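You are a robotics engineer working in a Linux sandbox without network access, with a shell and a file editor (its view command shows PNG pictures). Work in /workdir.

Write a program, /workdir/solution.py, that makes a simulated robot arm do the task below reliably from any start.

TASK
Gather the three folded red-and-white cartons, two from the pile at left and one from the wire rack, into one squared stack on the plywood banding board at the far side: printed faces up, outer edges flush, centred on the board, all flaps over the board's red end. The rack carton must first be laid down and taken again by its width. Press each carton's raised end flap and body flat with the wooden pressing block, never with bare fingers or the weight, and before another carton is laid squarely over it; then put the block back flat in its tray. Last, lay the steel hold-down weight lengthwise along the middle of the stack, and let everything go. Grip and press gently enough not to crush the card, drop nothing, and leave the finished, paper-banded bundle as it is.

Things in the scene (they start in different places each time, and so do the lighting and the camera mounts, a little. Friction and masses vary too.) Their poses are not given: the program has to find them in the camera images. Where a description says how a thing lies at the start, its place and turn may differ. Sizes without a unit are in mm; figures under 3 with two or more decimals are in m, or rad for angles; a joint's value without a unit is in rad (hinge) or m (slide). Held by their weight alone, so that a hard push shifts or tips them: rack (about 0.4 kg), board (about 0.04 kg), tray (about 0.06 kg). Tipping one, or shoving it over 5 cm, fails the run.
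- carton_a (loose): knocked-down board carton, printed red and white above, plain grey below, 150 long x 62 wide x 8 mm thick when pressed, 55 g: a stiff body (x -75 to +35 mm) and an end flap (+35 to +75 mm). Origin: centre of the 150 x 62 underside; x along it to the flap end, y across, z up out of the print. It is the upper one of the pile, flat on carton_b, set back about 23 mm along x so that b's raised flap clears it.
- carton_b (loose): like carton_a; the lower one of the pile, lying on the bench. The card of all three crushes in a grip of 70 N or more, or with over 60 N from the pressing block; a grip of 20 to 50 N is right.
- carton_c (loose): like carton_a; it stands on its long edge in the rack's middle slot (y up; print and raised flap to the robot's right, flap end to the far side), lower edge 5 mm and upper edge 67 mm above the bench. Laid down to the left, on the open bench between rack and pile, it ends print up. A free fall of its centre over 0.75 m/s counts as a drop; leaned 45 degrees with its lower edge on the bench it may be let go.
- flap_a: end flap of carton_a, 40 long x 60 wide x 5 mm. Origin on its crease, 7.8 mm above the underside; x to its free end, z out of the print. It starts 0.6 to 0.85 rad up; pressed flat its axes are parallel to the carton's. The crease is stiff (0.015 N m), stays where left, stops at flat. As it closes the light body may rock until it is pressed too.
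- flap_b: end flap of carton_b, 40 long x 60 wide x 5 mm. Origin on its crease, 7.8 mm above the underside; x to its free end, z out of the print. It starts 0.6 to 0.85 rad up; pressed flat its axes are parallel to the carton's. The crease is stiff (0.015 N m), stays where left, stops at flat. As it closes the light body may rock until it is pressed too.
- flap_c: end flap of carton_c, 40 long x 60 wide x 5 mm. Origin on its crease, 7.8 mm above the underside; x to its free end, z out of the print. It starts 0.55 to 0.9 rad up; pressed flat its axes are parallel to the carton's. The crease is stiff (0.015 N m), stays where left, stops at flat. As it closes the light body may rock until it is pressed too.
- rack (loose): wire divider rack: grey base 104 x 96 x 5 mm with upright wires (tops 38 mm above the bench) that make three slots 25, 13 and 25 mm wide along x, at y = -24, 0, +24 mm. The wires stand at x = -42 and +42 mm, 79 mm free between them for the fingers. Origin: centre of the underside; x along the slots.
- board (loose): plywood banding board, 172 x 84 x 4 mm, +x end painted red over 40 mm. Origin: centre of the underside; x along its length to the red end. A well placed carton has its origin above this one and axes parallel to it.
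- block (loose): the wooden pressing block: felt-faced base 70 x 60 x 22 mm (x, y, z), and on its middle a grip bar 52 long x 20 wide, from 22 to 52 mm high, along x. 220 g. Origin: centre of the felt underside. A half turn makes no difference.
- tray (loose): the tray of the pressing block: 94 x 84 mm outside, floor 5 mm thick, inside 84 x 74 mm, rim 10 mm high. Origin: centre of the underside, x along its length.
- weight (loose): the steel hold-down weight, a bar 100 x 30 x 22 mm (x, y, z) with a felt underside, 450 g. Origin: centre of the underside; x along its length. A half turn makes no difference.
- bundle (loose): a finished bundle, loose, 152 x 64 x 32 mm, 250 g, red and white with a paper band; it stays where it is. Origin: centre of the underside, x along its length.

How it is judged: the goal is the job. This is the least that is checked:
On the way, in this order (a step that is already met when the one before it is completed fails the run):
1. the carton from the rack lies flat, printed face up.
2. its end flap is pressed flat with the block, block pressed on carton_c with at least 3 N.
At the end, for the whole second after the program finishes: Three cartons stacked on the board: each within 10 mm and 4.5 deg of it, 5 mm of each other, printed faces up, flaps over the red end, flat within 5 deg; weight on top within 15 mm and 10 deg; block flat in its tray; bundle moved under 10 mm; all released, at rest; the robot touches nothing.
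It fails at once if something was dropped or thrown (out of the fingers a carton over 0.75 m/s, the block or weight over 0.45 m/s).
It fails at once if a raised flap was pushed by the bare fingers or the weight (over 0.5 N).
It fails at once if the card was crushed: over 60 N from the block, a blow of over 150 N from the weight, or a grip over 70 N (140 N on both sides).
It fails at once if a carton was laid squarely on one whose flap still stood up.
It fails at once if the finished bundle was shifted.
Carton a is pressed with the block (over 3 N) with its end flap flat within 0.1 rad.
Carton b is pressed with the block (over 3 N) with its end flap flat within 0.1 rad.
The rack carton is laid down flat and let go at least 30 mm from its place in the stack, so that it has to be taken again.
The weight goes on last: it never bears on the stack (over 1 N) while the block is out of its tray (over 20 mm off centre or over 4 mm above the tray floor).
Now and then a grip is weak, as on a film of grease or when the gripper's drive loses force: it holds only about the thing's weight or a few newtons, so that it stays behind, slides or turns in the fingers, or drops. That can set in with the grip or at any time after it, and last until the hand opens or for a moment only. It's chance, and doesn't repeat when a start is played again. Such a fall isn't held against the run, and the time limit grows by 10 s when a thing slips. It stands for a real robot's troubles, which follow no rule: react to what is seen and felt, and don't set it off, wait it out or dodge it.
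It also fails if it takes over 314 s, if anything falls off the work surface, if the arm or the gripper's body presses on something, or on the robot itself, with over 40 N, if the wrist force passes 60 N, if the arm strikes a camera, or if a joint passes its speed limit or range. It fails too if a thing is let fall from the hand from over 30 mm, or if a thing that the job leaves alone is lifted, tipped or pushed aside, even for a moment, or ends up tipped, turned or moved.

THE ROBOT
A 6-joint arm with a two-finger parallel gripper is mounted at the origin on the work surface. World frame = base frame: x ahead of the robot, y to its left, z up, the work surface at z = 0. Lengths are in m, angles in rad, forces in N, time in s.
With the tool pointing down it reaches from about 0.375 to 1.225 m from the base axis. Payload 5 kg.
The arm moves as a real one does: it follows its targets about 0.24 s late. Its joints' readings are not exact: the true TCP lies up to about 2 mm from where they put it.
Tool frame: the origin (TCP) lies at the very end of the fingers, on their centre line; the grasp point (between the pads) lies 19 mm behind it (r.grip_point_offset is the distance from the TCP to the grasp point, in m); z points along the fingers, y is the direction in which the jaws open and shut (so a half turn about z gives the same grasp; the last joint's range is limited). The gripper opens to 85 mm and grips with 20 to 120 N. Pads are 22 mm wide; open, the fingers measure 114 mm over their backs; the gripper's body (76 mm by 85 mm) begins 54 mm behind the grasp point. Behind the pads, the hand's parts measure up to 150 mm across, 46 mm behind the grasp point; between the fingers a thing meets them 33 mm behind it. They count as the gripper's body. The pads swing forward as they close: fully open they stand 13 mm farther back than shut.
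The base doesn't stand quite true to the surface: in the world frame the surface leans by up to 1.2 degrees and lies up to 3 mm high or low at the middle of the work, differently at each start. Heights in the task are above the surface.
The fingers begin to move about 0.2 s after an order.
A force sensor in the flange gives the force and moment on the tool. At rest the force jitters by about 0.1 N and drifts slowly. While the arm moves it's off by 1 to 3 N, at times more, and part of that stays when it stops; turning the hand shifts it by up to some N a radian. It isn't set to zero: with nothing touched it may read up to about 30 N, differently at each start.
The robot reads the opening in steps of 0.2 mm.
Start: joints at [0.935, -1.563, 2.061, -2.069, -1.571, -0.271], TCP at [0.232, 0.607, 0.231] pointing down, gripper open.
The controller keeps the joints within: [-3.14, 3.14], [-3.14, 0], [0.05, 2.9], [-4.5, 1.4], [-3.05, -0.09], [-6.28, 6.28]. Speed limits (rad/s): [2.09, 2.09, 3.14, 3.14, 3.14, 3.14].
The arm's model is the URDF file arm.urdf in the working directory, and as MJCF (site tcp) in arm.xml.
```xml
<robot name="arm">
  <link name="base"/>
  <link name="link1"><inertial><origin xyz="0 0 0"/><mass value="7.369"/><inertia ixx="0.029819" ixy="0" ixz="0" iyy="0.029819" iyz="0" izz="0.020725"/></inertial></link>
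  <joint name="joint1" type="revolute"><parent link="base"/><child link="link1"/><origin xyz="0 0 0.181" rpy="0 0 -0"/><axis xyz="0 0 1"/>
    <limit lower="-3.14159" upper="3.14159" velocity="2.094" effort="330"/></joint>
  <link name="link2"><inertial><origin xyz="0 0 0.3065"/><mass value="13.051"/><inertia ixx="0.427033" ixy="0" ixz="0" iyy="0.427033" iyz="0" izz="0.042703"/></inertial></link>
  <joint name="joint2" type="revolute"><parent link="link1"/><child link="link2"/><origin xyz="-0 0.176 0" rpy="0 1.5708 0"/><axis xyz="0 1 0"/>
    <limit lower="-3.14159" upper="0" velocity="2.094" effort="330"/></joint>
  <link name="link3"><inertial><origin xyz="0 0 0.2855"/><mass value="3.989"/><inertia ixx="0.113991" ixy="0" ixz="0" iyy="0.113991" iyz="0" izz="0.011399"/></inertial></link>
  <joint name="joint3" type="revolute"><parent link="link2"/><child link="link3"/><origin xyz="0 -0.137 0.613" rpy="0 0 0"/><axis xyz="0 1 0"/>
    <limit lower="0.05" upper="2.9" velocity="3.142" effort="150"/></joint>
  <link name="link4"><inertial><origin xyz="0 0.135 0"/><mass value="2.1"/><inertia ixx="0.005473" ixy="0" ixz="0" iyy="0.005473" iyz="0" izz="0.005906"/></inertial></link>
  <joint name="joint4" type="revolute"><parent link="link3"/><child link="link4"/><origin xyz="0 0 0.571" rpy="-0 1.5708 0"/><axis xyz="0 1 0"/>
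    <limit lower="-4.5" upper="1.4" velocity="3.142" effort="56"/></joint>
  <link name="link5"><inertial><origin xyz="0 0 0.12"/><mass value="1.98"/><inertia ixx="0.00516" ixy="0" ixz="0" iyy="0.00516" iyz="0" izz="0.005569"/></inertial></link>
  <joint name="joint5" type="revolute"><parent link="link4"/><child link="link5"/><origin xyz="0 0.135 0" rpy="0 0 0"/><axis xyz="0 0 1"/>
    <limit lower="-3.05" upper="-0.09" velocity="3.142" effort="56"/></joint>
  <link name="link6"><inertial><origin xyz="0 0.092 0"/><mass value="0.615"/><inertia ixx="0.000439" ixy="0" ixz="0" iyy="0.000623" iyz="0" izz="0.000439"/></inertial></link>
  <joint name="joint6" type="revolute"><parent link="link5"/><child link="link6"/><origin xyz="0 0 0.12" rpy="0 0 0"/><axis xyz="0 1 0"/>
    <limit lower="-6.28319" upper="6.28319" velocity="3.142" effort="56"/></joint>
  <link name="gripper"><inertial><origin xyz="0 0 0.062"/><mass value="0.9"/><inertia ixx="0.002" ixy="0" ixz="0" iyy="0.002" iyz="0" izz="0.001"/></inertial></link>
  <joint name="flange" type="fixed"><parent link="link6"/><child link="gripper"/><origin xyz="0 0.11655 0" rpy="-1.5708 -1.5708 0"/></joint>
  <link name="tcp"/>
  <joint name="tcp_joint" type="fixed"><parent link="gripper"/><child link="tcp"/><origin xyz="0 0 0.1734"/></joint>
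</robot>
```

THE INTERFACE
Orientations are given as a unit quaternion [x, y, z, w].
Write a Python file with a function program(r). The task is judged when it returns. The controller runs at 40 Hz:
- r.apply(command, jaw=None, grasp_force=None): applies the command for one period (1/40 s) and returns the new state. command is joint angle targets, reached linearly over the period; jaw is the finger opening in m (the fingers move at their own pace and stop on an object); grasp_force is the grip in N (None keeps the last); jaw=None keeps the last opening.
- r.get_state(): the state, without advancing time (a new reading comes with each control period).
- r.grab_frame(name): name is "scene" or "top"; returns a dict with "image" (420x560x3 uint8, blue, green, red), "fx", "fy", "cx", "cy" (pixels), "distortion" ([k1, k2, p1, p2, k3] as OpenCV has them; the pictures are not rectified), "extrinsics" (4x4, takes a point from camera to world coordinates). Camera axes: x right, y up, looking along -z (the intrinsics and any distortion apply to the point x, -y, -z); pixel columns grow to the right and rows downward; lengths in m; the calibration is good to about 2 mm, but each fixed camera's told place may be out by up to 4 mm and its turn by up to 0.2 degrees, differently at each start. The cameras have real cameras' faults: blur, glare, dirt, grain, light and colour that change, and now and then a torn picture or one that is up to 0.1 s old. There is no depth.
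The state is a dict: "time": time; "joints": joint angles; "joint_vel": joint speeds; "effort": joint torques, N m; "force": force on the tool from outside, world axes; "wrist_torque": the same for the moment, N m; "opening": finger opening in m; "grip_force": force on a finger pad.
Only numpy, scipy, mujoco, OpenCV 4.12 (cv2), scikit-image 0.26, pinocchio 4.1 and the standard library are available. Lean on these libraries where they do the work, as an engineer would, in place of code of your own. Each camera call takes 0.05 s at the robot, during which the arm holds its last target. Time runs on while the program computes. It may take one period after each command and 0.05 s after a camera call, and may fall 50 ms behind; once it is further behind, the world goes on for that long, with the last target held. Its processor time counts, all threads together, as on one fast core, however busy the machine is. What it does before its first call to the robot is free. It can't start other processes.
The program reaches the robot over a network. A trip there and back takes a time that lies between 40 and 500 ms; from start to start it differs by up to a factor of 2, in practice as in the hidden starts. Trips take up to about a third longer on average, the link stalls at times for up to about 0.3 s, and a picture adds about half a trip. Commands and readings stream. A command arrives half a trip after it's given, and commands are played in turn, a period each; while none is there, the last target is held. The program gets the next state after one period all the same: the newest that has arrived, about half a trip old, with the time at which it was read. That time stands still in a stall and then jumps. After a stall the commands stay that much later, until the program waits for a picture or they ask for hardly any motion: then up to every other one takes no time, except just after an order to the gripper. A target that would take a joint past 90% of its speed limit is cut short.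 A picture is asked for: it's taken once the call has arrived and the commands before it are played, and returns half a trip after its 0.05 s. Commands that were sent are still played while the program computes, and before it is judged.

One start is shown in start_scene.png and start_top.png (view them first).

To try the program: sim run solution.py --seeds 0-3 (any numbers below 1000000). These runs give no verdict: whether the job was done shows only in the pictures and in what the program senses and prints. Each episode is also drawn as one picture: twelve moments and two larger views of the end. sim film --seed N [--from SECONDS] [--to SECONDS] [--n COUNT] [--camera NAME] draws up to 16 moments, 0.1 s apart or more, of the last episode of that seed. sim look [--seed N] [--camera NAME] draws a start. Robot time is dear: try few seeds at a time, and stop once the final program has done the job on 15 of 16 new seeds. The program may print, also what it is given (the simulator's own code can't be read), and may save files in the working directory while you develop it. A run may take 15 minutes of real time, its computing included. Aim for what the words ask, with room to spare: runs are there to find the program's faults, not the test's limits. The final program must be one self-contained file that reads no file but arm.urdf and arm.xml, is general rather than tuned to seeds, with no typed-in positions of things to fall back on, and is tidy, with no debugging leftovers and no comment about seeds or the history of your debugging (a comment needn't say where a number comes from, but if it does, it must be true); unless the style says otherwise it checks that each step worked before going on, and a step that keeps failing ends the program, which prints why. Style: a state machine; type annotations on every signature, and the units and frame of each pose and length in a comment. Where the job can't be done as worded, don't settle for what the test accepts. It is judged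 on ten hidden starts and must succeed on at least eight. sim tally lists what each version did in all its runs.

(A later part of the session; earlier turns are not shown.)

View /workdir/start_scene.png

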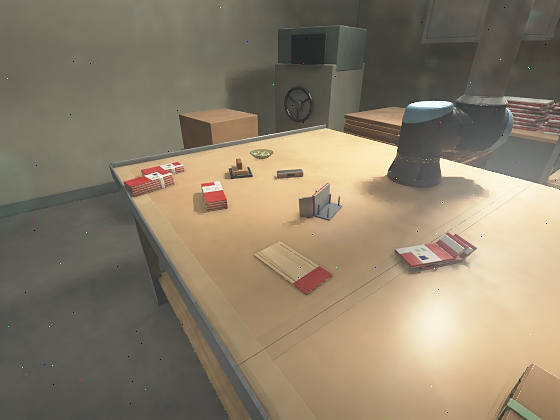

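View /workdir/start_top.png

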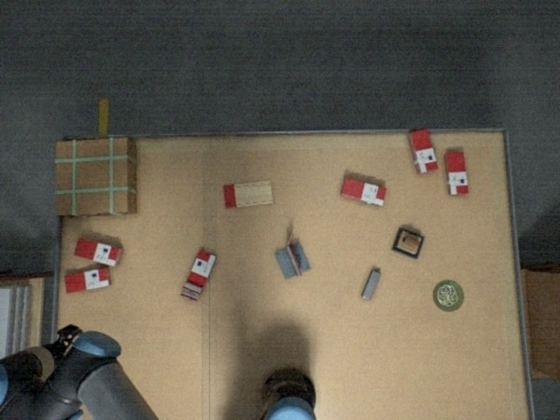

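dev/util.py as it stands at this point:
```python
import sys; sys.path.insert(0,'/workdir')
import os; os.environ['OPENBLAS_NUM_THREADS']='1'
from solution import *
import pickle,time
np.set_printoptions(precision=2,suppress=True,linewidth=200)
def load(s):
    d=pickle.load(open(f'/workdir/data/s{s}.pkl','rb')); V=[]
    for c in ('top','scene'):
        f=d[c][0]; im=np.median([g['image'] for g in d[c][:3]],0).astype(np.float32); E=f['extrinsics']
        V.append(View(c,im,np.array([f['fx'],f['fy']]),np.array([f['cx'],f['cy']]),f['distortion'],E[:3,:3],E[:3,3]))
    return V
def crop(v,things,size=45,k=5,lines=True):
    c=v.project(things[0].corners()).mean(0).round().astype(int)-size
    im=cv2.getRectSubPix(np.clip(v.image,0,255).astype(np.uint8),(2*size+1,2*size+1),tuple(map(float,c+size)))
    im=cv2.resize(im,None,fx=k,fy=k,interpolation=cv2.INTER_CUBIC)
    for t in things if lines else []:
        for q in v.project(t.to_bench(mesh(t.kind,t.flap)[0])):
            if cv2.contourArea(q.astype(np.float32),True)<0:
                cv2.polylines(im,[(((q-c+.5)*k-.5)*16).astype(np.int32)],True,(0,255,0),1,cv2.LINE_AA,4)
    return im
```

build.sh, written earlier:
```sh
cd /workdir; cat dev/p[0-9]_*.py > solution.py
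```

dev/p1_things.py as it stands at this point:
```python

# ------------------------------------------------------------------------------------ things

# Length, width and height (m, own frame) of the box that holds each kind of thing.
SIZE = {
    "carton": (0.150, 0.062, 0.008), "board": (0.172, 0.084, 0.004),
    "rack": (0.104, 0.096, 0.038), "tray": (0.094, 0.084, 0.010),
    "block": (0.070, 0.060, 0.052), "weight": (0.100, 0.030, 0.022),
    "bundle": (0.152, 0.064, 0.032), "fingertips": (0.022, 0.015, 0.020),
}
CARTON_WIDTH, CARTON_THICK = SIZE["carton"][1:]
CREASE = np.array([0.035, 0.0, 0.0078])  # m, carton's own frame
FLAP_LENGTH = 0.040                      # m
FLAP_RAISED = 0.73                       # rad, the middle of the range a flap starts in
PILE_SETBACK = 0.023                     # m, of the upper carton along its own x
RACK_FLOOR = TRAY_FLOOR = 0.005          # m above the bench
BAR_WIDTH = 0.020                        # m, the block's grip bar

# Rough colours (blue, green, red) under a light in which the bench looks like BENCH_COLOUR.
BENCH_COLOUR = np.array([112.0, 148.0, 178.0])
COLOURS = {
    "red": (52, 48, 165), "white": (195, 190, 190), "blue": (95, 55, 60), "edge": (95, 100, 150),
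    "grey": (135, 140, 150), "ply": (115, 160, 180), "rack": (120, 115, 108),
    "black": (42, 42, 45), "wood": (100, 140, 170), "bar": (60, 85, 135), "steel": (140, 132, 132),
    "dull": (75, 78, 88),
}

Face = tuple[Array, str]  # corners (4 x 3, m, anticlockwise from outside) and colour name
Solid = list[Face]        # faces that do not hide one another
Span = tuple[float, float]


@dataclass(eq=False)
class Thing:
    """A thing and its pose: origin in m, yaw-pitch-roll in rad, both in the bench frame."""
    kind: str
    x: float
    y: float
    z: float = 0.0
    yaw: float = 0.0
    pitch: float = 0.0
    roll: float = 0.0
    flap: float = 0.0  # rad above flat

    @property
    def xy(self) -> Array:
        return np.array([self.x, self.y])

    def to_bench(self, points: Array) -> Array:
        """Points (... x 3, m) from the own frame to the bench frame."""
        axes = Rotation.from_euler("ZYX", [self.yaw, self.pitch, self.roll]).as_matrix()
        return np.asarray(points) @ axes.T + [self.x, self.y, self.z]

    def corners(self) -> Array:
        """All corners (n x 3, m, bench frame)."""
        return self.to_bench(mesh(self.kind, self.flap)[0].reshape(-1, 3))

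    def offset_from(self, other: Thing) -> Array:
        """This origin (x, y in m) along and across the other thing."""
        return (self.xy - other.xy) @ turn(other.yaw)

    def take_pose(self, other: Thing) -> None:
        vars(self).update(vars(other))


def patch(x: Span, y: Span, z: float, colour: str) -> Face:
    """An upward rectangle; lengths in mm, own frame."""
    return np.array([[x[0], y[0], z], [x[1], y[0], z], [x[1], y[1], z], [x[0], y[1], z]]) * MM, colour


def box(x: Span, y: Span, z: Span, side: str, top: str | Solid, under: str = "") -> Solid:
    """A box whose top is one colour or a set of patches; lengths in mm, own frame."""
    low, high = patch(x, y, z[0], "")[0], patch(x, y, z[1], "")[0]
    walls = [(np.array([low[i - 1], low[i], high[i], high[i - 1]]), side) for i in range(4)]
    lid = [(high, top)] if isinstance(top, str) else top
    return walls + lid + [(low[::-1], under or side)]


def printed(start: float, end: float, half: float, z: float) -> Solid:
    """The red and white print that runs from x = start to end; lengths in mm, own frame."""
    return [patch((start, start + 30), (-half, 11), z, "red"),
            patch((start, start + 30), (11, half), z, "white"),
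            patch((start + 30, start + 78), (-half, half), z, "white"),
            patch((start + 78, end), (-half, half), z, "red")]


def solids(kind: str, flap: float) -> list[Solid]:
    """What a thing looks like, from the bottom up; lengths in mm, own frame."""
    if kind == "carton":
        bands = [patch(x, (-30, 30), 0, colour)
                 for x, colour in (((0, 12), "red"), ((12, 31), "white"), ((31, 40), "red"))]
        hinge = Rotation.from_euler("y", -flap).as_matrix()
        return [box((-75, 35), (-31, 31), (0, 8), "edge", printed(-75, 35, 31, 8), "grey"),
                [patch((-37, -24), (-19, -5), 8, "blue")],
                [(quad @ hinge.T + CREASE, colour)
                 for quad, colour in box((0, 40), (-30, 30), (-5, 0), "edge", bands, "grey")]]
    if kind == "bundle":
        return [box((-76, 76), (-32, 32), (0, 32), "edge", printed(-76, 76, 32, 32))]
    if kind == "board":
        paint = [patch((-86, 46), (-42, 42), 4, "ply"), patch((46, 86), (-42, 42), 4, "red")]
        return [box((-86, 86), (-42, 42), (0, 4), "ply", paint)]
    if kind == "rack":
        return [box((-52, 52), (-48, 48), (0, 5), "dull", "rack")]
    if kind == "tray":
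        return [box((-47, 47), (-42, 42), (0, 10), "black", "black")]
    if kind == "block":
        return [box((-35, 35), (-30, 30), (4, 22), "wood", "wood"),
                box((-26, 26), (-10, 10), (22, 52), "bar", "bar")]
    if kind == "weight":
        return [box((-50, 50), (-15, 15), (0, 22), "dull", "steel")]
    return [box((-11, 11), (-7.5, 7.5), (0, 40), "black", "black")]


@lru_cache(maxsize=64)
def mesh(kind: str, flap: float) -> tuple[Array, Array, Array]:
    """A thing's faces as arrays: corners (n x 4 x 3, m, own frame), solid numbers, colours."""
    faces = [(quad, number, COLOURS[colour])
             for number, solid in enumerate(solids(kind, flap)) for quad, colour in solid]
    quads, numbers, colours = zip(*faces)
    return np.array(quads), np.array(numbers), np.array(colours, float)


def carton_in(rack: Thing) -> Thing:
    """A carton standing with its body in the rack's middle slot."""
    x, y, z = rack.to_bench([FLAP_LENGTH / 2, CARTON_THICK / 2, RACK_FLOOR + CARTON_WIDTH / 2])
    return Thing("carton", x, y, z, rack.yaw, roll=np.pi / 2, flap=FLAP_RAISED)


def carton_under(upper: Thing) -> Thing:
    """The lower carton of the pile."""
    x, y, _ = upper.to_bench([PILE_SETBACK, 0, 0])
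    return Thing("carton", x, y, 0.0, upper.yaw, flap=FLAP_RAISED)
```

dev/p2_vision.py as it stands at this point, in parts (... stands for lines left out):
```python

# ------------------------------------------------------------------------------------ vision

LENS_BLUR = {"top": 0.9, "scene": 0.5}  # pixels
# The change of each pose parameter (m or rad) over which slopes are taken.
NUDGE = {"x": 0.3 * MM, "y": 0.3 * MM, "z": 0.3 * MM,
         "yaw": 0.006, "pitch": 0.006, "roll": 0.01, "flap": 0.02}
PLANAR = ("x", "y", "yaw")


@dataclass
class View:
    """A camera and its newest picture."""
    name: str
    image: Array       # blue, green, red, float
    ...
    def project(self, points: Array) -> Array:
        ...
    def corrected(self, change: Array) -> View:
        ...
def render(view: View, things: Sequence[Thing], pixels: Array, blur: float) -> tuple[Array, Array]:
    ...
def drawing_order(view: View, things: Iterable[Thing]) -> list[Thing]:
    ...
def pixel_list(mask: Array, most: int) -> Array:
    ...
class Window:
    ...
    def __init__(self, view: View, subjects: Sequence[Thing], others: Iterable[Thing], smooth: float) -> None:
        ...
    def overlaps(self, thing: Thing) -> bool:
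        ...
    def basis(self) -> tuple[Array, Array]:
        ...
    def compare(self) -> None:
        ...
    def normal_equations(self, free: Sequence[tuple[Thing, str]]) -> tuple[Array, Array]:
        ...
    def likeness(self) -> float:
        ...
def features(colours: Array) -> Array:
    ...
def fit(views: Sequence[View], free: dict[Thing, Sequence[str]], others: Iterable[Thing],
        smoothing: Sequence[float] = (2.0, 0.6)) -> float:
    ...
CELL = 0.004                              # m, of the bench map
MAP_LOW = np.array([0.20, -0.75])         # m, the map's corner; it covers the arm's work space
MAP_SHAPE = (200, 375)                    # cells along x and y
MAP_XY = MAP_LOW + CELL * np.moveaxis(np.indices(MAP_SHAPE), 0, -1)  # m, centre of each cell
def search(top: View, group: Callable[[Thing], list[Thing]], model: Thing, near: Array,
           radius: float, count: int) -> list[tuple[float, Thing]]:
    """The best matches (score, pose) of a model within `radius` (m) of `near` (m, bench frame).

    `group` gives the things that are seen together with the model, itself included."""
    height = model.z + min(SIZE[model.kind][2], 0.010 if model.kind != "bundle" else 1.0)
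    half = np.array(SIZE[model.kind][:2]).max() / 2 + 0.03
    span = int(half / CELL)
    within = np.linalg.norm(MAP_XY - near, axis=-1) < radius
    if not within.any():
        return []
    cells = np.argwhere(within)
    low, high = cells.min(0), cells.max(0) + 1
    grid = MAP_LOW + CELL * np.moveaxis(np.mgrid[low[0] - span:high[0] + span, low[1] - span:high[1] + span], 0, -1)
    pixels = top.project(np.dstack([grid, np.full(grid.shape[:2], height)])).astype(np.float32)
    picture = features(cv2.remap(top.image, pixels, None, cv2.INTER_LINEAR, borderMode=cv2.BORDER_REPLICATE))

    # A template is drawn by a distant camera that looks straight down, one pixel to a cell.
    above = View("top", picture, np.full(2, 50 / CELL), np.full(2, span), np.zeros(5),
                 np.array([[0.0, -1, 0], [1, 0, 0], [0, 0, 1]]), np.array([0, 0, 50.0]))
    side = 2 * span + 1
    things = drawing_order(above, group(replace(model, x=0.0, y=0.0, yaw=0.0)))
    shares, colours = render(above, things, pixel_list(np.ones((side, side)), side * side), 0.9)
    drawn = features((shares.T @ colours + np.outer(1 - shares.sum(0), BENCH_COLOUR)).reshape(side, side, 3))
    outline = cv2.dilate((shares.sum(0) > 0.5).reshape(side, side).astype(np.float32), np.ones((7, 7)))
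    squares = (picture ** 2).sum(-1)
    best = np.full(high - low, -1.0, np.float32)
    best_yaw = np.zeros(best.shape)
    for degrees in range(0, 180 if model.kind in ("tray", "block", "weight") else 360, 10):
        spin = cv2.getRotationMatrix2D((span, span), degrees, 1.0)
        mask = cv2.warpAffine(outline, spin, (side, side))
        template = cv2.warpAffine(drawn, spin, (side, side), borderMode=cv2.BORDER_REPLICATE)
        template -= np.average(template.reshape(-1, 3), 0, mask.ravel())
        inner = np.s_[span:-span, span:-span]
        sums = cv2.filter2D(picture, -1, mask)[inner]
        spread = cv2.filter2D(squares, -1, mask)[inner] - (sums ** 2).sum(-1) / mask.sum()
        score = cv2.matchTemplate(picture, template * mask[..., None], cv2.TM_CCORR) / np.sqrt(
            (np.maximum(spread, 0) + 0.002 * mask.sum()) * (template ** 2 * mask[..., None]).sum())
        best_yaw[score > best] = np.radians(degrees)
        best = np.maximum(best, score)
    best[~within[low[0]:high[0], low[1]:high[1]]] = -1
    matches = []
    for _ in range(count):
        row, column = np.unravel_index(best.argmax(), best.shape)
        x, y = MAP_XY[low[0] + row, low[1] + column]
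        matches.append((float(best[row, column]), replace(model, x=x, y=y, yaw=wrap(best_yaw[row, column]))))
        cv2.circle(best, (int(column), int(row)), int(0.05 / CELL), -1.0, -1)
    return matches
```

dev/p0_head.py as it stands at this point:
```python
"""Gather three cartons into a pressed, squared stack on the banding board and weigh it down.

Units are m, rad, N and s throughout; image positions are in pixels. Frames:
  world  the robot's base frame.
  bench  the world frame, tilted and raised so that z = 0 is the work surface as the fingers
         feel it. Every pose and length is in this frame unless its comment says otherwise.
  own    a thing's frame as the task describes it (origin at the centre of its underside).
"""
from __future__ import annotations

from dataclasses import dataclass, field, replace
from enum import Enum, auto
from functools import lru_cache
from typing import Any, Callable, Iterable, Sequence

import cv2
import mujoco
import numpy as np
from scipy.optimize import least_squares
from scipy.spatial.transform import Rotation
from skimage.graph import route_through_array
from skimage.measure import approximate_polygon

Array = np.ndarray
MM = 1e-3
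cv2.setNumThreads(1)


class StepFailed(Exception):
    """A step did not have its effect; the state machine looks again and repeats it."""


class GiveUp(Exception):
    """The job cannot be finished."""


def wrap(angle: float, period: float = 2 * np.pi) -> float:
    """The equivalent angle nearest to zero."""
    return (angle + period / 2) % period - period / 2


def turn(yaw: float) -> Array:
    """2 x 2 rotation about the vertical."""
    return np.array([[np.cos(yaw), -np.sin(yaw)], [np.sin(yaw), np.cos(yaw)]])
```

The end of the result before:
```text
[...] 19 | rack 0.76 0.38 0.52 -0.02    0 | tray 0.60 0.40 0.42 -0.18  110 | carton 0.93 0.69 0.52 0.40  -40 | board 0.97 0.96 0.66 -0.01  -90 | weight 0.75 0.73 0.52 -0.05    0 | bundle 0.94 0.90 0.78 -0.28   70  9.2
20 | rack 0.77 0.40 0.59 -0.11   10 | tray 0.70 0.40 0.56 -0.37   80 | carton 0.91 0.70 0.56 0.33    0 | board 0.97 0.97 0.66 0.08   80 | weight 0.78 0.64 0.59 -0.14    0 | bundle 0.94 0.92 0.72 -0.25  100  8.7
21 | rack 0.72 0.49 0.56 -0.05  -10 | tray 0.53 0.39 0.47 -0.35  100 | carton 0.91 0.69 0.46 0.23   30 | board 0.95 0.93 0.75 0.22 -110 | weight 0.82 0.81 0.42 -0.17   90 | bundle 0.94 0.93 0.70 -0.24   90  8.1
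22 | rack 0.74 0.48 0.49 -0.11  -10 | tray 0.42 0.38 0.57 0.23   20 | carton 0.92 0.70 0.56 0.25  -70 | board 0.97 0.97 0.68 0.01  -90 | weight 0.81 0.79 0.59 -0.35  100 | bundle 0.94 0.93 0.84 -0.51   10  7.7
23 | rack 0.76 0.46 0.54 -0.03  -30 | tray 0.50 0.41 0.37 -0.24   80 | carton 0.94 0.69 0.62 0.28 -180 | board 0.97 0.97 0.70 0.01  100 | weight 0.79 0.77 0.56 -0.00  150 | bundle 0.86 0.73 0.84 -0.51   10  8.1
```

```bash
cd /workdir/dev; cat > t2.py <<'E'
from util import *
G={'rack':lambda t:[t,carton_in(t)],'tray':lambda t:[t,replace(t,kind='block',z=.005)],'carton':lambda t:[t,carton_under(t)]}
rows=[]
for s in (3,10,0):
    V=load(s); r=[[],[]]
    for m,near in ((Thing('rack',0,0),(.5,-.05)),(Thing('tray',0,0),(.5,-.38)),(Thing('carton',0,0,.008,flap=.73),(.5,.33)),(Thing('board',0,0),(.65,.05)),(Thing('weight',0,0),(.53,-.38))):
        t=search(V[0],G.get(m.kind,lambda t:[t]),m,np.array(near),.12,1)[0][1]
        if m.kind=='board' and t.yaw<0: t=replace(t,yaw=t.yaw+np.pi,x=t.x+.132*np.cos(t.yaw),y=t.y+.132*np.sin(t.yaw))
        g=G.get(m.kind,lambda t:[t])(t)
        for i,v in enumerate(V):
            h=[replace(x) for x in g]; t0=time.time()
            l=fit([v],{x:PLANAR+(('flap',) if x.kind=='carton' else ()) for x in h},[],(3,1.5,.6))
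            print(s,m.kind,v.name,round(l,2),[np.array([x.x*1e3,x.y*1e3,np.degrees(x.yaw),x.flap]) for x in h],round(time.time()-t0,2))
            r[i].append(crop(v,h,30 if i==0 or m.kind in('tray','weight') else 50,5 if i==0 or m.kind in('tray','weight') else 3)[:300,:300])
    rows+=[np.hstack(x) for x in r]
cv2.imwrite('../pics/t.png',np.vstack(rows))
E
python t2.py
```

View /workdir/pics/t.png

```text
3 rack top 0.48 [array([ 448.65, -132.56,  -12.97,    0.  ]), array([ 469.6 , -111.74,  -11.52,    1.23])] 0.08
3 rack scene 0.83 [array([ 461.75, -104.35,  -12.6 ,    0.  ]), array([ 478.  , -114.22,  -10.05,    0.65])] 0.08
3 tray top 0.78 [array([ 496.19, -298.81,  102.61,    0.  ]), array([ 499.4 , -293.06,  102.07,    0.  ])] 0.05
3 tray scene 0.84 [array([ 504.17, -285.05,  102.9 ,    0.  ]), array([ 507.09, -280.02,   98.66,    0.  ])] 0.06
3 carton top 0.91 [array([ 467.74,  269.26, -171.91,    0.71]), array([ 449.66,  264.4 , -163.8 ,   -0.2 ])] 0.13
3 carton scene 0.97 [array([ 471.73,  274.34, -171.99,    0.67]), array([ 447.88,  270.61, -170.83,    0.58])] 0.1
3 board top 0.99 [array([712.14,  61.29,  84.24,   0.  ])] 0.01
3 board scene 0.99 [array([711.21,  65.13,  83.3 ,   0.  ])] 0.01
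3 weight top 0.9 [array([ 504.98, -437.22,   11.61,    0.  ])] 0.02
3 weight scene 0.76 [array([ 512.15, -418.72,   12.22,    0.  ])] 0.02
10 rack top 0.67 [array([478.02, -52.54,   8.21,   0.  ]), array([497.67, -29.27, -15.76,   0.98])] 0.07
10 rack scene 0.81 [array([475.06, -49.9 ,  10.19,   0.  ]), array([492.44, -47.26,   7.37,   0.55])] 0.06
10 tray top 0.78 [array([ 470.58, -281.13,   94.29,    0.  ]), array([ 471.74, -279.69,   93.35,    0.  ])] 0.02
10 tray scene 0.82 [array([ 471.2 , -278.74,   96.07,    0.  ]), array([ 473.3 , -275.31,   94.59,    0.  ])] 0.04
10 carton top 0.94 [array([548.48, 350.53, 103.62,   0.49]), array([548.68, 377.06, 103.6 ,  -0.09])] 0.13
10 carton scene 0.87 [array([541.08, 349.19, 105.39,   0.62]), array([535.58, 384.23, 102.06,   1.05])] 0.09
10 board top 0.98 [array([658.82,  35.72, 106.42,   0.  ])] 0.01
10 board scene 0.98 [array([658.77,  37.02, 107.  ,   0.  ])] 0.01
10 weight top 0.88 [array([ 581.85, -369.78,   77.03,    0.  ])] 0.01
10 weight scene 0.86 [array([ 587.5 , -361.68,   77.29,    0.  ])] 0.02
0 rack top 0.9 [array([ 496.09, -128.83,  -30.17,    0.  ]), array([ 536.67, -156.54,  -33.87,    0.36])] 0.08
0 rack scene 0.75 [array([ 501.7 , -130.33,  -28.55,    0.  ]), array([ 525.84, -131.15,  -27.36,    0.77])] 0.07
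0 tray top 0.86 [array([ 488.7 , -462.28,   79.84,    0.  ]), array([ 487.83, -459.78,   77.9 ,    0.  ])] 0.03
0 tray scene 0.81 [array([ 496.15, -462.3 ,   78.58,    0.  ]), array([ 496.06, -457.22,   75.19,    0.  ])] 0.06
0 carton top 0.93 [array([441.13, 367.88,  74.1 ,   0.63]), array([447.16, 388.92,  72.93,   0.35])] 0.19
0 carton scene 0.84 [array([445.89, 360.22,  74.02,   0.73]), array([453.71, 389.45,  75.81,   0.86])] 0.18
0 board top 0.98 [array([589.33,  41.53, 106.08,   0.  ])] 0.02
0 board scene 0.97 [array([596.23,  38.63, 107.01,   0.  ])] 0.02
0 weight top 0.91 [array([ 588.44, -342.71,   73.81,    0.  ])] 0.01
0 weight scene 0.64 [array([ 599.28, -339.4 ,   71.65,    0.  ])] 0.02
```

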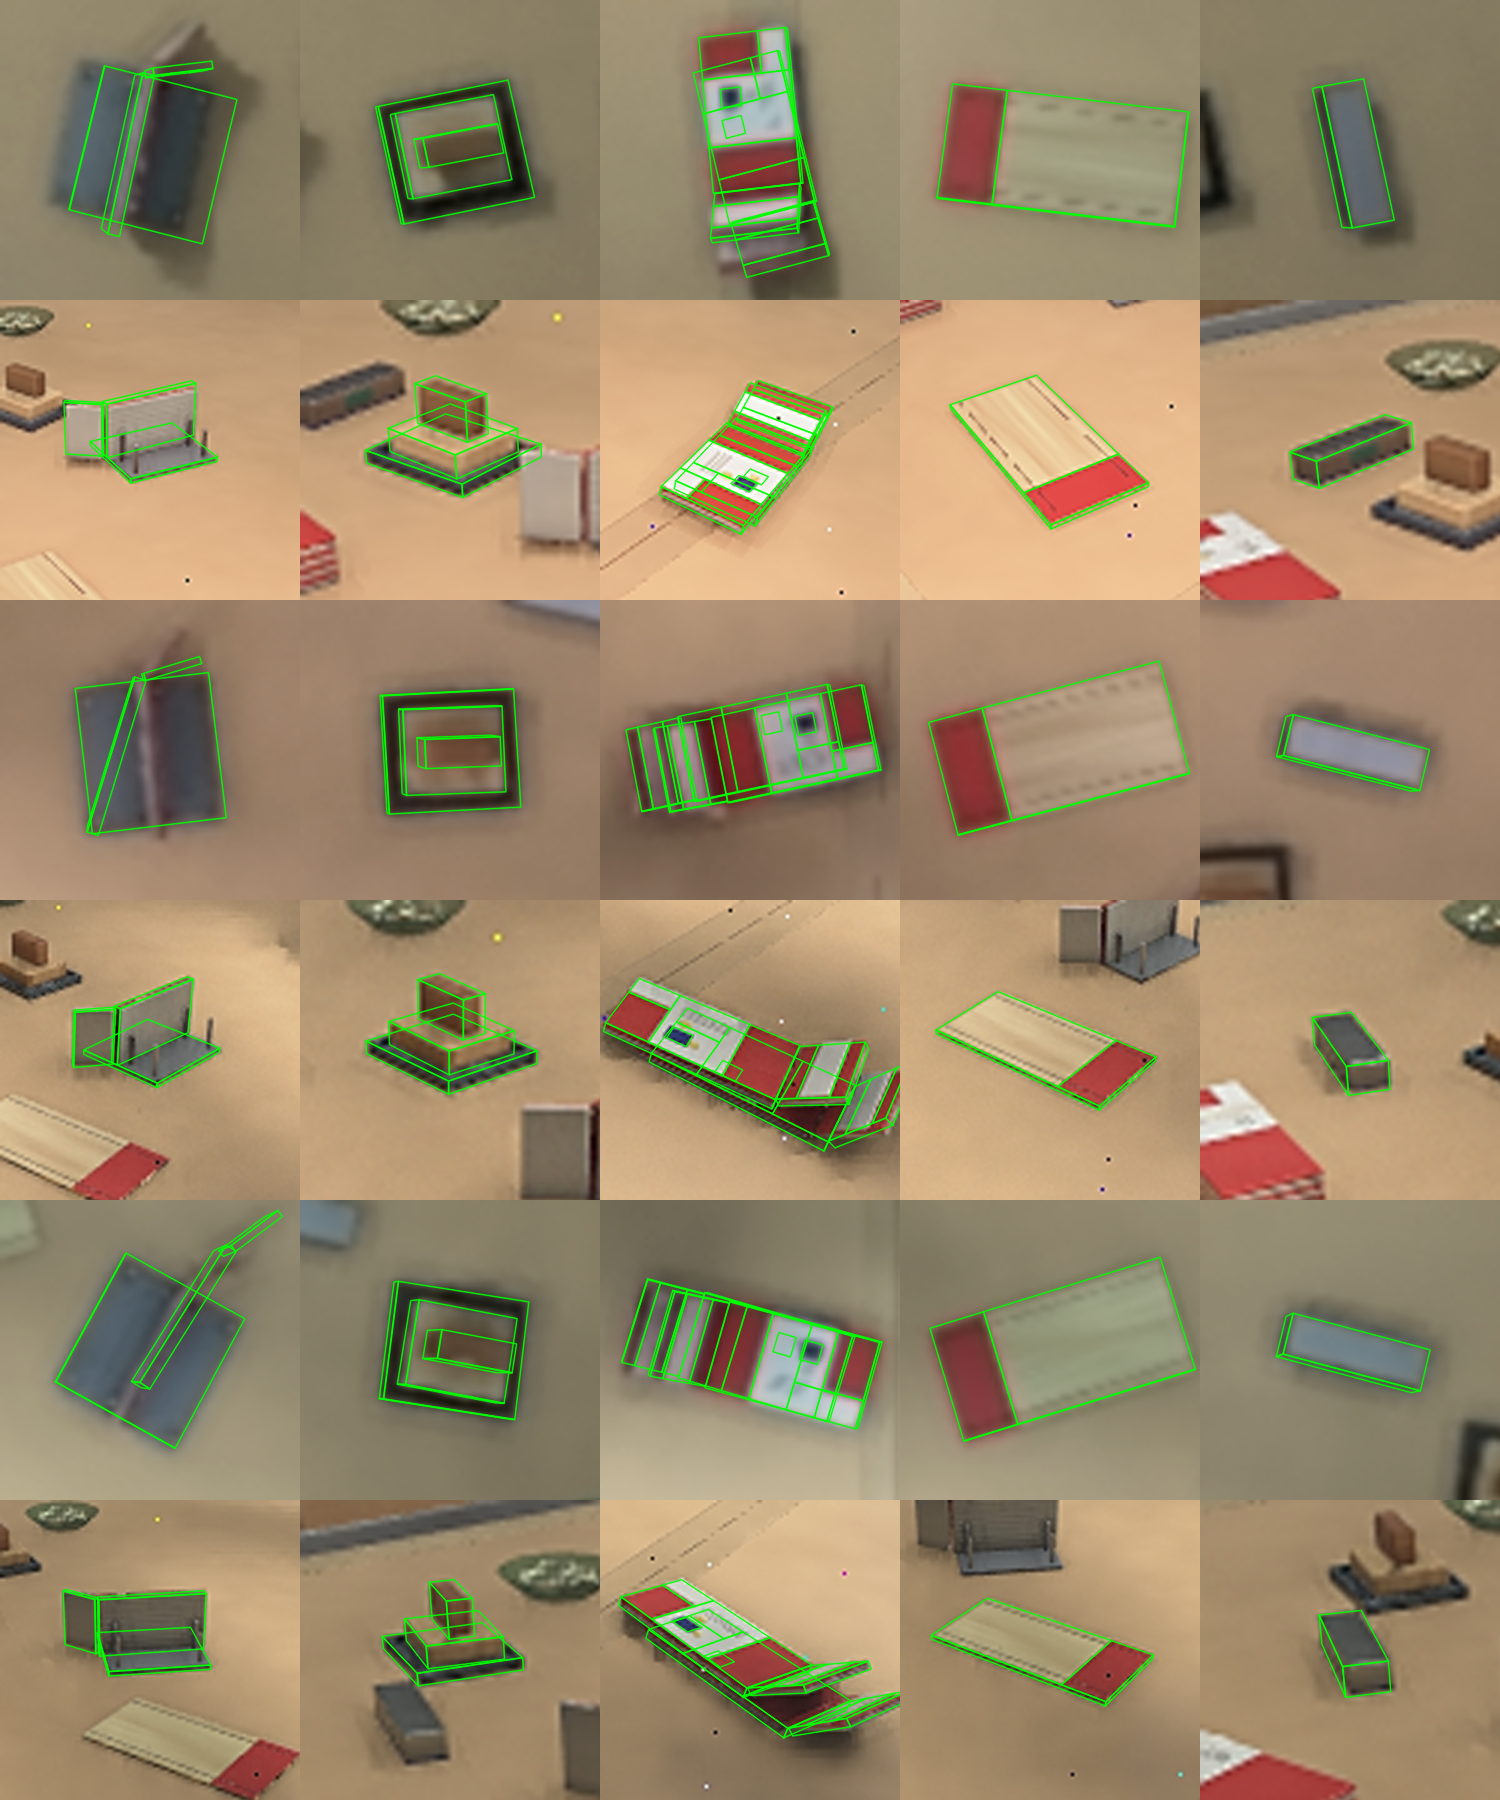

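```bash
cd /workdir/dev; python - <<'E'
s=open('p1_things.py').read()
s=s.replace('''    "bundle": (0.152, 0.064, 0.032), "fingertips": (0.022, 0.015, 0.020),
''','''    "bundle": (0.152, 0.064, 0.032),
''')
s=s.replace('''        return [box((-52, 52), (-48, 48), (0, 5), "dull", "rack")]
''','''        halves = [patch((-52, 52), y, 5, "rack") for y in ((-48, 0), (0, 48))]  # one is often shaded
        return [box((-52, 52), (-48, 48), (0, 5), "dull", halves)]
''')
s=s.replace('''    return [box((-11, 11), (-7.5, 7.5), (0, 40), "black", "black")]
''','''    if kind == "fingertips":
        return [box((-11, 11), (-7.5, 7.5), (0, 40), "black", "black")]
    return [[(part.to_bench(quad), colour) for quad, colour in solid]
            for part in parts(Thing(kind, 0.0, 0.0, flap=flap)) for solid in solids(part.kind, part.flap)]


def parts(unit: Thing) -> list[Thing]:
    """The two things that start together as a pile, a full rack or a full tray, the lower first."""
    def part(kind: str, offset: Sequence[float], **pose: float) -> Thing:
        return Thing(kind, *unit.to_bench(offset), yaw=unit.yaw, **pose)

    if unit.kind == "pile":
        return [part("carton", (PILE_SETBACK, 0, 0), flap=FLAP_RAISED),
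                part("carton", (0, 0, CARTON_THICK), flap=unit.flap)]
    if unit.kind == "full rack":
        slot = (FLAP_LENGTH / 2, CARTON_THICK / 2, RACK_FLOOR + CARTON_WIDTH / 2)
        return [part("rack", (0, 0, 0)), part("carton", slot, roll=np.pi / 2, flap=unit.flap)]
    return [part("tray", (0, 0, 0)), part("block", (0, 0, TRAY_FLOOR))]
''')
s=s[:s.index('\ndef carton_in(')]
open('p1_things.py','w').write(s)

s=open('p2_vision.py').read()
s=s[:s.index('CELL = ')]+'''CELL = 0.005                              # m, of the bench map
MAP_LOW = np.array([0.15, -0.80])         # m, the map's corner; it covers the arm's work space
MAP_SHAPE = (180, 320)                    # cells along x and y
MAP_XY = MAP_LOW + CELL * np.moveaxis(np.indices(MAP_SHAPE), 0, -1)  # m, centre of each cell


def search(top: View, model: Thing, allowed: Array, count: int) -> list[Thing]:
    """The poses at which a model looks most like the top view, among the allowed map cells."""
    corners = replace(model, x=0.0, y=0.0, yaw=0.0).corners()
    span = int(np.linalg.norm(corners[:, :2], axis=1).max() / CELL) + 4
    side = 2 * span + 1
    cells = np.argwhere(allowed)
    if not len(cells):
        return []
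    low, high = cells.min(0), cells.max(0) + 1
    shape = [fft.next_fast_len(int(n), True) for n in high - low + 2 * span]
    grid = MAP_LOW + CELL * (low - span + np.moveaxis(np.indices(shape), 0, -1))
    pixels = top.project(np.dstack([grid, np.full(shape, np.median(corners[:, 2]))])).astype(np.float32)
    picture = features(cv2.remap(top.image, pixels, None, cv2.INTER_LINEAR, borderMode=cv2.BORDER_REPLICATE))
    picture = np.moveaxis(picture - picture.mean((0, 1)), -1, 0)
    spectra = fft.rfft2(np.concatenate([picture, (picture ** 2).sum(0, keepdims=True)]))

    # The template is drawn by a distant camera that looks straight down, one pixel to a cell.
    above = View("top", top.image, np.full(2, 50 / CELL), np.full(2, span), np.zeros(5),
                 np.array([[0.0, 1, 0], [1, 0, 0], [0, 0, 1]]) * [[-1], [1], [1]], np.array([0, 0, 50.0]))
    shares, colours = render(above, [replace(model, x=0.0, y=0.0, yaw=0.0)],
                             pixel_list(np.ones((side, side)), side * side), 0.9)
    drawn = features((shares.T @ colours + np.outer(1 - shares.sum(0), BENCH_COLOUR)).reshape(side, side, 3))
    outline = cv2.dilate((shares.sum(0) > 0.5).reshape(side, side).astype(np.float32), np.ones((7, 7)))
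    best = np.full(high - low, -1.0, np.float32)
    best_yaw = np.zeros(best.shape)
    for degrees in range(0, 180 if model.kind in HALF_TURN_ALIKE else 360, 15):
        spin = cv2.getRotationMatrix2D((span, span), degrees, 1.0)
        mask = cv2.warpAffine(outline, spin, (side, side))
        template = cv2.warpAffine(drawn, spin, (side, side), borderMode=cv2.BORDER_REPLICATE)
        template = np.moveaxis(template - np.average(template.reshape(-1, 3), 0, mask.ravel()), -1, 0)
        kernels = fft.rfft2(np.concatenate([template * mask, mask[None]]), shape).conj()
        products = np.concatenate([spectra * kernels[3], (spectra[:3] * kernels[:3]).sum(0, keepdims=True)])
        sums = fft.irfft2(products, shape)[:, :best.shape[0], :best.shape[1]]
        spread = np.maximum(sums[3] - (sums[:3] ** 2).sum(0) / mask.sum(), 0) + 0.001 * mask.sum()
        score = sums[4] / np.sqrt(spread * (template ** 2 * mask).sum())
        best_yaw[score > best] = np.radians(degrees)
        best = np.maximum(best, score)
    best[~allowed[low[0]:high[0], low[1]:high[1]]] = -1
    matches = []
    while len(matches) < count and best.max() > 0:
        row, column = np.unravel_index(best.argmax(), best.shape)
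        x, y = MAP_XY[low[0] + row, low[1] + column]
        matches.append(replace(model, x=x, y=y, yaw=wrap(best_yaw[row, column])))
        cv2.circle(best, (int(column), int(row)), int(0.05 / CELL), -1.0, -1)
    return matches

'''
s=s.replace('np.array([[0.0, 1, 0], [1, 0, 0], [0, 0, 1]]) * [[-1], [1], [1]]','np.array([[0.0, -1, 0], [1, 0, 0], [0, 0, 1]])')
s=s.replace('PLANAR = ("x", "y", "yaw")','PLANAR = ("x", "y", "yaw")\nHALF_TURN_ALIKE = ("full tray", "tray", "block", "weight", "rack")')
open('p2_vision.py','w').write(s)
s=open('p0_head.py').read().replace('from scipy.opt','from scipy import fft\nfrom scipy.opt'); open('p0_head.py','w').write(s)
E
sh build.sh; cd /workdir/dev
cat > t3.py <<'E'
from util import *
A=(MAP_XY[...,0]>.3)&(MAP_XY[...,0]<.85)&(abs(MAP_XY[...,1])<.58)
tex={}; ims=[]; cols={}
for s in range(24):
    V=load(s); t0=time.time(); o=f'{s:2d} '; found=[]
    for m in (Thing('full rack',0,0,flap=.73),Thing('full tray',0,0),Thing('pile',0,0,flap=.73),Thing('bundle',0,0),Thing('board',0,0),Thing('weight',0,0)):
        al=A.copy()
        for f in found: al&=np.linalg.norm(MAP_XY-f.xy,axis=-1)>.08
        M=search(V[0],m,al,3)
        for t in M:
            if m.kind=='board' and t.yaw<0: t.take_pose(replace(t,yaw=t.yaw+np.pi,x=t.x+.132*np.cos(t.yaw),y=t.y+.132*np.sin(t.yaw)))
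            if m.kind=='full rack': t.yaw=wrap(t.yaw,np.pi)
        L=[]
        for t in M:
            a=fit(V[:1],{t:PLANAR},found); u=replace(t); b=fit(V[1:],{u:PLANAR},found,(3,1.5,.6)); L.append((a+b,a,b,t,u))
        k=max(range(len(L)),key=lambda i:L[i][0]); L.sort(key=lambda l:-l[0]); t,u=L[0][3:]; found.append(t)
        o+=f'| {m.kind[-5:]} {k} {L[0][1]:.2f} {L[0][2]:.2f} ({L[1][1]:.2f} {L[1][2]:.2f}) {np.degrees(t.yaw-u.yaw):4.1f}'
        for v,x in zip(V,(t,u)):
            w=Window(v,[x],[],.6); w.compare(); c=mesh(x.kind,x.flap)[2]
            for cc,got,n in zip(c,w.colours,w.shares.sum(1)):
                if n>12: cols.setdefault(([k for k in COLOURS if np.allclose(COLOURS[k],cc)][0],v.name),[]).append(got/w.bench*BENCH_COLOUR)
            if m.kind in('pile','board'):
                if m.kind=='pile':
                    lo,x=parts(x); fit([v],{x:PLANAR+('flap',)},[lo],(.6,))
                g=np.moveaxis(np.mgrid[-50:50:.25,-95:95:.25],0,-1)[...,::-1]*1e-3
                P=np.dstack([g,np.full(g.shape[:2],SIZE[x.kind][2])])
                if m.kind=='pile':
                    f=g[...,0]>.035; d=g[...,0]-.035; P[...,0]=np.where(f,.035+d*np.cos(x.flap),P[...,0]); P[...,2]=np.where(f,.0078+d*np.sin(x.flap),P[...,2])
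                tex.setdefault((m.kind,v.name),[]).append(cv2.remap(v.image,v.project(x.to_bench(P)).astype(np.float32),None,cv2.INTER_CUBIC))
    print(o,round(time.time()-t0,1))
for k in sorted(cols): print(k,np.median(cols[k],0),np.std(cols[k],0))
T=[np.clip(np.median(v,0),0,255).astype(np.uint8) for v in tex.values()]
for t in T:
    for x in range(-90,91,10): cv2.line(t,((x+95)*4,0),((x+95)*4,20 if x else 40),(0,0,0))
    for y in range(-40,41,10): cv2.line(t,(0,(y+50)*4),(20 if y else 40,(y+50)*4),(0,0,0))
cv2.imwrite('../pics/t.png',np.vstack([np.hstack(T[:2]),np.hstack(T[2:])]))
E
python t3.py
```

View /workdir/pics/t.png

```text
 0 |  rack 0 0.92 0.77 (0.48 0.25) -1.8|  tray 0 0.84 0.82 (0.47 0.21)  2.8| pile 0 0.93 0.83 (0.74 0.77) -0.3| undle 0 0.97 0.95 (0.94 0.74)  0.8| board 1 0.98 0.97 (0.98 0.97) -0.9| eight 0 0.91 0.84 (0.39 0.65)  0.7 2.3
 1 |  rack 0 0.77 0.68 (0.54 0.30) -12.2|  tray 0 0.88 0.86 (0.35 -0.18) -0.7| pile 0 0.84 0.91 (0.74 0.75) -0.9| undle 0 0.97 0.96 (0.94 0.77) -0.3| board 0 0.94 0.85 (0.94 0.85) -10.2| eight 0 0.84 0.85 (0.33 0.56)  0.3 2.3
 2 |  rack 0 0.79 0.87 (0.58 0.42) -1.3|  tray 0 0.64 0.88 (0.46 0.06)  0.6| pile 0 0.86 0.86 (0.75 0.57)  0.5| undle 0 0.97 0.97 (0.94 0.69)  0.2| board 1 0.98 0.99 (0.98 0.99) -0.3| eight 0 0.85 0.84 (0.26 0.59)  1.6 2.3
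 3 |  rack 0 0.80 0.86 (0.59 0.38)  0.8|  tray 0 0.67 0.88 (0.43 0.04)  0.5| pile 0 0.92 0.96 (0.63 0.61)  0.2| undle 0 0.95 0.97 (0.94 0.77)  0.8| board 1 0.99 0.99 (0.99 0.99)  0.9| eight 0 0.90 0.72 (0.46 0.59) -0.5 2.2
 4 |  rack 0 0.78 0.46 (0.42 0.13) -2.1|  tray 0 0.60 0.77 (0.49 0.17) -1.1| pile 0 0.94 0.85 (0.72 0.45)  0.3| undle 0 0.96 0.93 (0.95 0.74)  0.4| board 1 0.98 0.94 (0.98 0.94) -1.3| eight 2 0.79 0.79 (0.76 0.79)  2.2 2.1
 5 |  rack 0 0.75 0.74 (0.61 0.18) -7.5|  tray 0 0.85 0.72 (0.25 0.21) -0.5| pile 0 0.88 0.91 (0.74 0.71) -0.1| undle 0 0.97 0.95 (0.94 0.77) -0.3| board 1 0.98 0.98 (0.98 0.98) -1.6| eight 0 0.88 0.70 (0.35 0.55) -3.1 2.5
 6 |  rack 0 0.89 0.56 (0.54 0.07) -0.6|  tray 0 0.62 0.78 (0.51 0.10) -1.3| pile 0 0.93 0.72 (0.72 0.67) -0.5| undle 0 0.97 0.94 (0.95 0.75)  0.6| board 0 0.98 0.97 (0.98 0.97)  0.2| eight 0 0.90 0.81 (0.46 0.53) -1.4 2.0
 7 |  rack 0 0.82 0.85 (0.52 0.20) -0.0|  tray 0 0.71 0.87 (0.40 0.10)  0.9| pile 0 0.89 0.83 (0.73 0.57) -1.1| undle 0 0.95 0.97 (0.94 0.78)  0.1| board 1 0.98 0.98 (0.98 0.98)  0.9| eight 0 0.92 0.87 (0.32 0.64) -1.0 2.2
 8 |  rack 0 0.74 0.13 (0.38 0.10) -2.1|  tray 0 0.61 0.57 (0.43 0.18)  4.1| pile 0 0.94 0.89 (0.72 0.29) -0.7| undle 1 0.94 0.72 (0.94 0.59) -4.1| board 0 0.98 0.69 (0.98 0.69)  0.1| eight 0 0.78 0.64 (0.44 0.39)  1.5 2.5
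 9 |  rack 0 0.81 0.82 (0.58 0.28) -5.2|  tray 0 0.77 0.85 (0.38 -0.14)  0.7| pile 0 0.89 0.90 (0.74 0.56)  1.6| undle 0 0.98 0.96 (0.94 0.74)  0.6| board 1 0.98 0.98 (0.98 0.98) -0.1| eight 0 0.85 0.85 (0.32 0.64) -2.3 2.1
10 |  rack 0 0.85 0.80 (0.55 0.30) -0.3|  tray 0 0.77 0.84 (0.41 0.46) -1.9| pile 0 0.94 0.88 (0.65 0.60) -0.7| undle 0 0.97 0.96 (0.94 0.75)  0.6| board 1 0.98 0.98 (0.98 0.98) -0.6| eight 0 0.88 0.86 (0.36 0.64) -0.3 2.6
11 |  rack 0 0.69 0.51 (0.57 0.30) -0.2|  tray 0 0.80 0.67 (0.47 -0.08)  0.4| pile 0 0.93 0.77 (0.71 0.42) -0.1| undle 0 0.96 0.93 (0.93 0.77)  0.9| board 0 0.98 0.97 (0.98 0.97)  1.7| eight 0 0.70 0.80 (0.45 0.16) -1.8 2.8
12 |  rack 0 0.81 0.69 (0.46 0.40) -1.2|  tray 0 0.62 0.65 (0.42 0.47)  2.6| pile 0 0.95 0.91 (0.62 0.41)  0.4| undle 0 0.95 0.80 (0.86 0.31)  1.1| board 0 0.98 0.97 (0.98 0.97)  0.5| eight 0 0.73 0.92 (0.35 0.17) -1.8 2.4
13 |  rack 0 0.79 0.75 (0.39 0.28) -1.9|  tray 0 0.82 0.83 (0.41 0.32)  0.1| pile 0 0.90 0.91 (0.74 0.49) -0.3| undle 1 0.97 0.98 (0.94 0.77)  0.2| board 0 0.98 0.98 (0.98 0.98)  0.7| eight 2 0.91 0.87 (0.89 0.87) -0.7 1.6
14 |  rack 0 0.86 0.68 (0.55 0.37)  0.2|  tray 0 0.75 0.77 (0.52 0.16)  0.7| pile 0 0.93 0.90 (0.66 0.22)  0.5| undle 1 0.90 0.92 (0.90 0.72)  2.0| board 0 0.98 0.97 (0.98 0.97)  1.0| eight 0 0.72 0.81 (0.35 0.00)  1.6 2.0
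15 |  rack 0 0.85 0.68 (0.52 0.22) -1.0|  tray 0 0.70 0.79 (0.45 0.20)  2.6| pile 0 0.94 0.90 (0.60 0.52) -2.4| undle 0 0.82 0.93 (0.64 0.59)  1.4| board 0 0.98 0.97 (0.98 0.97)  0.8| eight 0 0.57 0.84 (0.58 -1.00)  0.6 2.7
16 |  rack 0 0.77 0.35 (0.48 0.01) -1.0|  tray 0 0.64 0.66 (0.48 0.22)  2.8| pile 0 0.95 0.80 (0.62 0.21) -0.8| undle 0 0.96 0.60 (0.91 0.48)  0.3| board 1 0.98 0.96 (0.98 0.96)  0.3| eight 0 0.71 0.60 (0.57 -0.42)  1.4 2.6
17 |  rack 0 0.81 0.72 (0.50 0.02) -6.9|  tray 0 0.81 0.72 (0.48 0.18)  0.6| pile 0 0.91 0.87 (0.74 0.61) -0.8| undle 0 0.97 0.96 (0.95 0.78)  0.0| board 1 0.98 0.98 (0.98 0.98) -0.7| eight 0 0.88 0.68 (0.34 0.60) -0.9 2.2
18 |  rack 0 0.85 0.67 (0.19 0.35) -1.6|  tray 0 0.62 0.75 (0.43 -0.04) -0.2| pile 0 0.93 0.77 (0.70 0.19) -0.2| undle 0 0.96 0.94 (0.94 0.19)  1.8| board 0 0.97 0.96 (0.97 0.96)  0.7| eight 2 0.95 0.86 (0.94 0.86)  0.8 2.2
19 |  rack 0 0.80 0.52 (0.37 0.09) -1.5|  tray 0 0.64 0.72 (0.29 0.14)  0.9| pile 0 0.95 0.91 (0.61 0.22)  0.0| undle 0 0.95 0.61 (0.90 0.37) -0.2| board 1 0.98 0.92 (0.98 0.92) -0.5| eight 0 0.50 0.71 (0.38 -0.05) -0.5 2.3
20 |  rack 0 0.78 0.12 (0.54 0.09) -3.9|  tray 0 0.76 0.51 (0.42 0.23)  1.9| pile 0 0.92 0.84 (0.72 0.27)  0.2| undle 1 0.94 0.79 (0.95 0.74)  1.9| board 2 0.91 0.22 (0.98 0.07) 41.5| eight 0 0.70 0.65 (0.45 0.07) -0.9 2.4
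21 |  rack 0 0.74 0.84 (0.55 0.49) -2.9|  tray 0 0.62 0.84 (0.34 0.11)  0.5| pile 0 0.93 0.69 (0.67 0.15) -0.7| undle 0 0.95 0.97 (0.94 0.77)  0.7| board 0 0.96 0.93 (0.96 0.93)  0.9| eight 2 0.36 0.56 (0.03 0.80) -14.1 2.7
22 |  rack 0 0.82 0.84 (0.62 0.25) -1.2|  tray 1 0.42 0.90 (0.50 0.10)  0.5| pile 0 0.91 0.96 (0.66 0.62) -0.4| undle 0 0.95 0.97 (0.94 0.78)  0.8| board 0 0.99 0.99 (0.99 0.99) -1.3| eight 0 0.83 0.76 (0.21 0.58) -0.0 2.2
23 |  rack 0 0.79 0.73 (0.49 0.43) -1.0|  tray 0 0.52 0.83 (0.49 -0.10)  1.9| pile 0 0.94 0.76 (0.61 0.28)  0.0| undle 1 0.70 0.93 (0.87 0.73)  1.6| board 0 0.98 0.98 (0.98 0.98)  0.9| eight 0 0.81 0.82 (0.41 0.00)  2.1 1.6
('bar', 'scene') [ 59.04  87.04 125.25] [21.88 25.17 28.38]
('bar', 'top') [ 61.28  87.43 121.4 ] [13.89 15.59 17.91]
('black', 'scene') [57.16 59.06 58.85] [15.11 11.99 12.09]
('black', 'top') [32.55 40.2  46.03] [21.68 23.43 25.46]
('blue', 'scene') [95.14 48.36 45.82] [ 7.68  9.97 13.77]
('blue', 'top') [71.91 47.39 49.03] [10.6  14.11 16.65]
('dull', 'scene') [61.57 74.85 89.15] [18.37 17.82 17.14]
('dull', 'top') [49.48 58.51 66.43] [22.71 30.37 33.61]
('edge', 'scene') [ 66.76  77.67 115.69] [29.58 30.75 34.79]
('edge', 'top') [ 85.47  95.85 124.94] [25.6  27.94 30.28]
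('grey', 'scene') [ 76.99  91.8  104.49] [27.08 27.58 26.44]
('grey', 'top') [117.18 123.76 137.02] [29.22 32.26 37.3 ]
('ply', 'scene') [ 88.74 121.92 137.29] [32.71 39.03 41.89]
('ply', 'top') [124.1  162.16 185.66] [ 9.19 12.27 12.38]
('rack', 'scene') [ 99.7   99.62 100.93] [20.26 18.87 16.73]
('rack', 'top') [ 96.44  97.95 100.11] [21.68 22.53 22.76]
('red', 'scene') [ 56.31  59.97 163.56] [24.01 25.86 32.96]
('red', 'top') [ 53.13  59.47 142.99] [19.11 20.69 24.22]
('steel', 'scene') [ 95.8   99.05 103.44] [27.96 31.82 32.62]
('steel', 'top') [148.6  154.3  158.58] [33.05 35.53 36.79]
('white', 'scene') [187.07 194.31 194.79] [27.96 26.34 23.19]
('white', 'top') [176.95 188.3  199.14] [31.42 30.77 30.41]
('wood', 'scene') [ 78.59 110.7  139.58] [28.4  35.56 37.6 ]
('wood', 'top') [ 96.71 124.77 151.66] [34.25 40.17 45.54]
```

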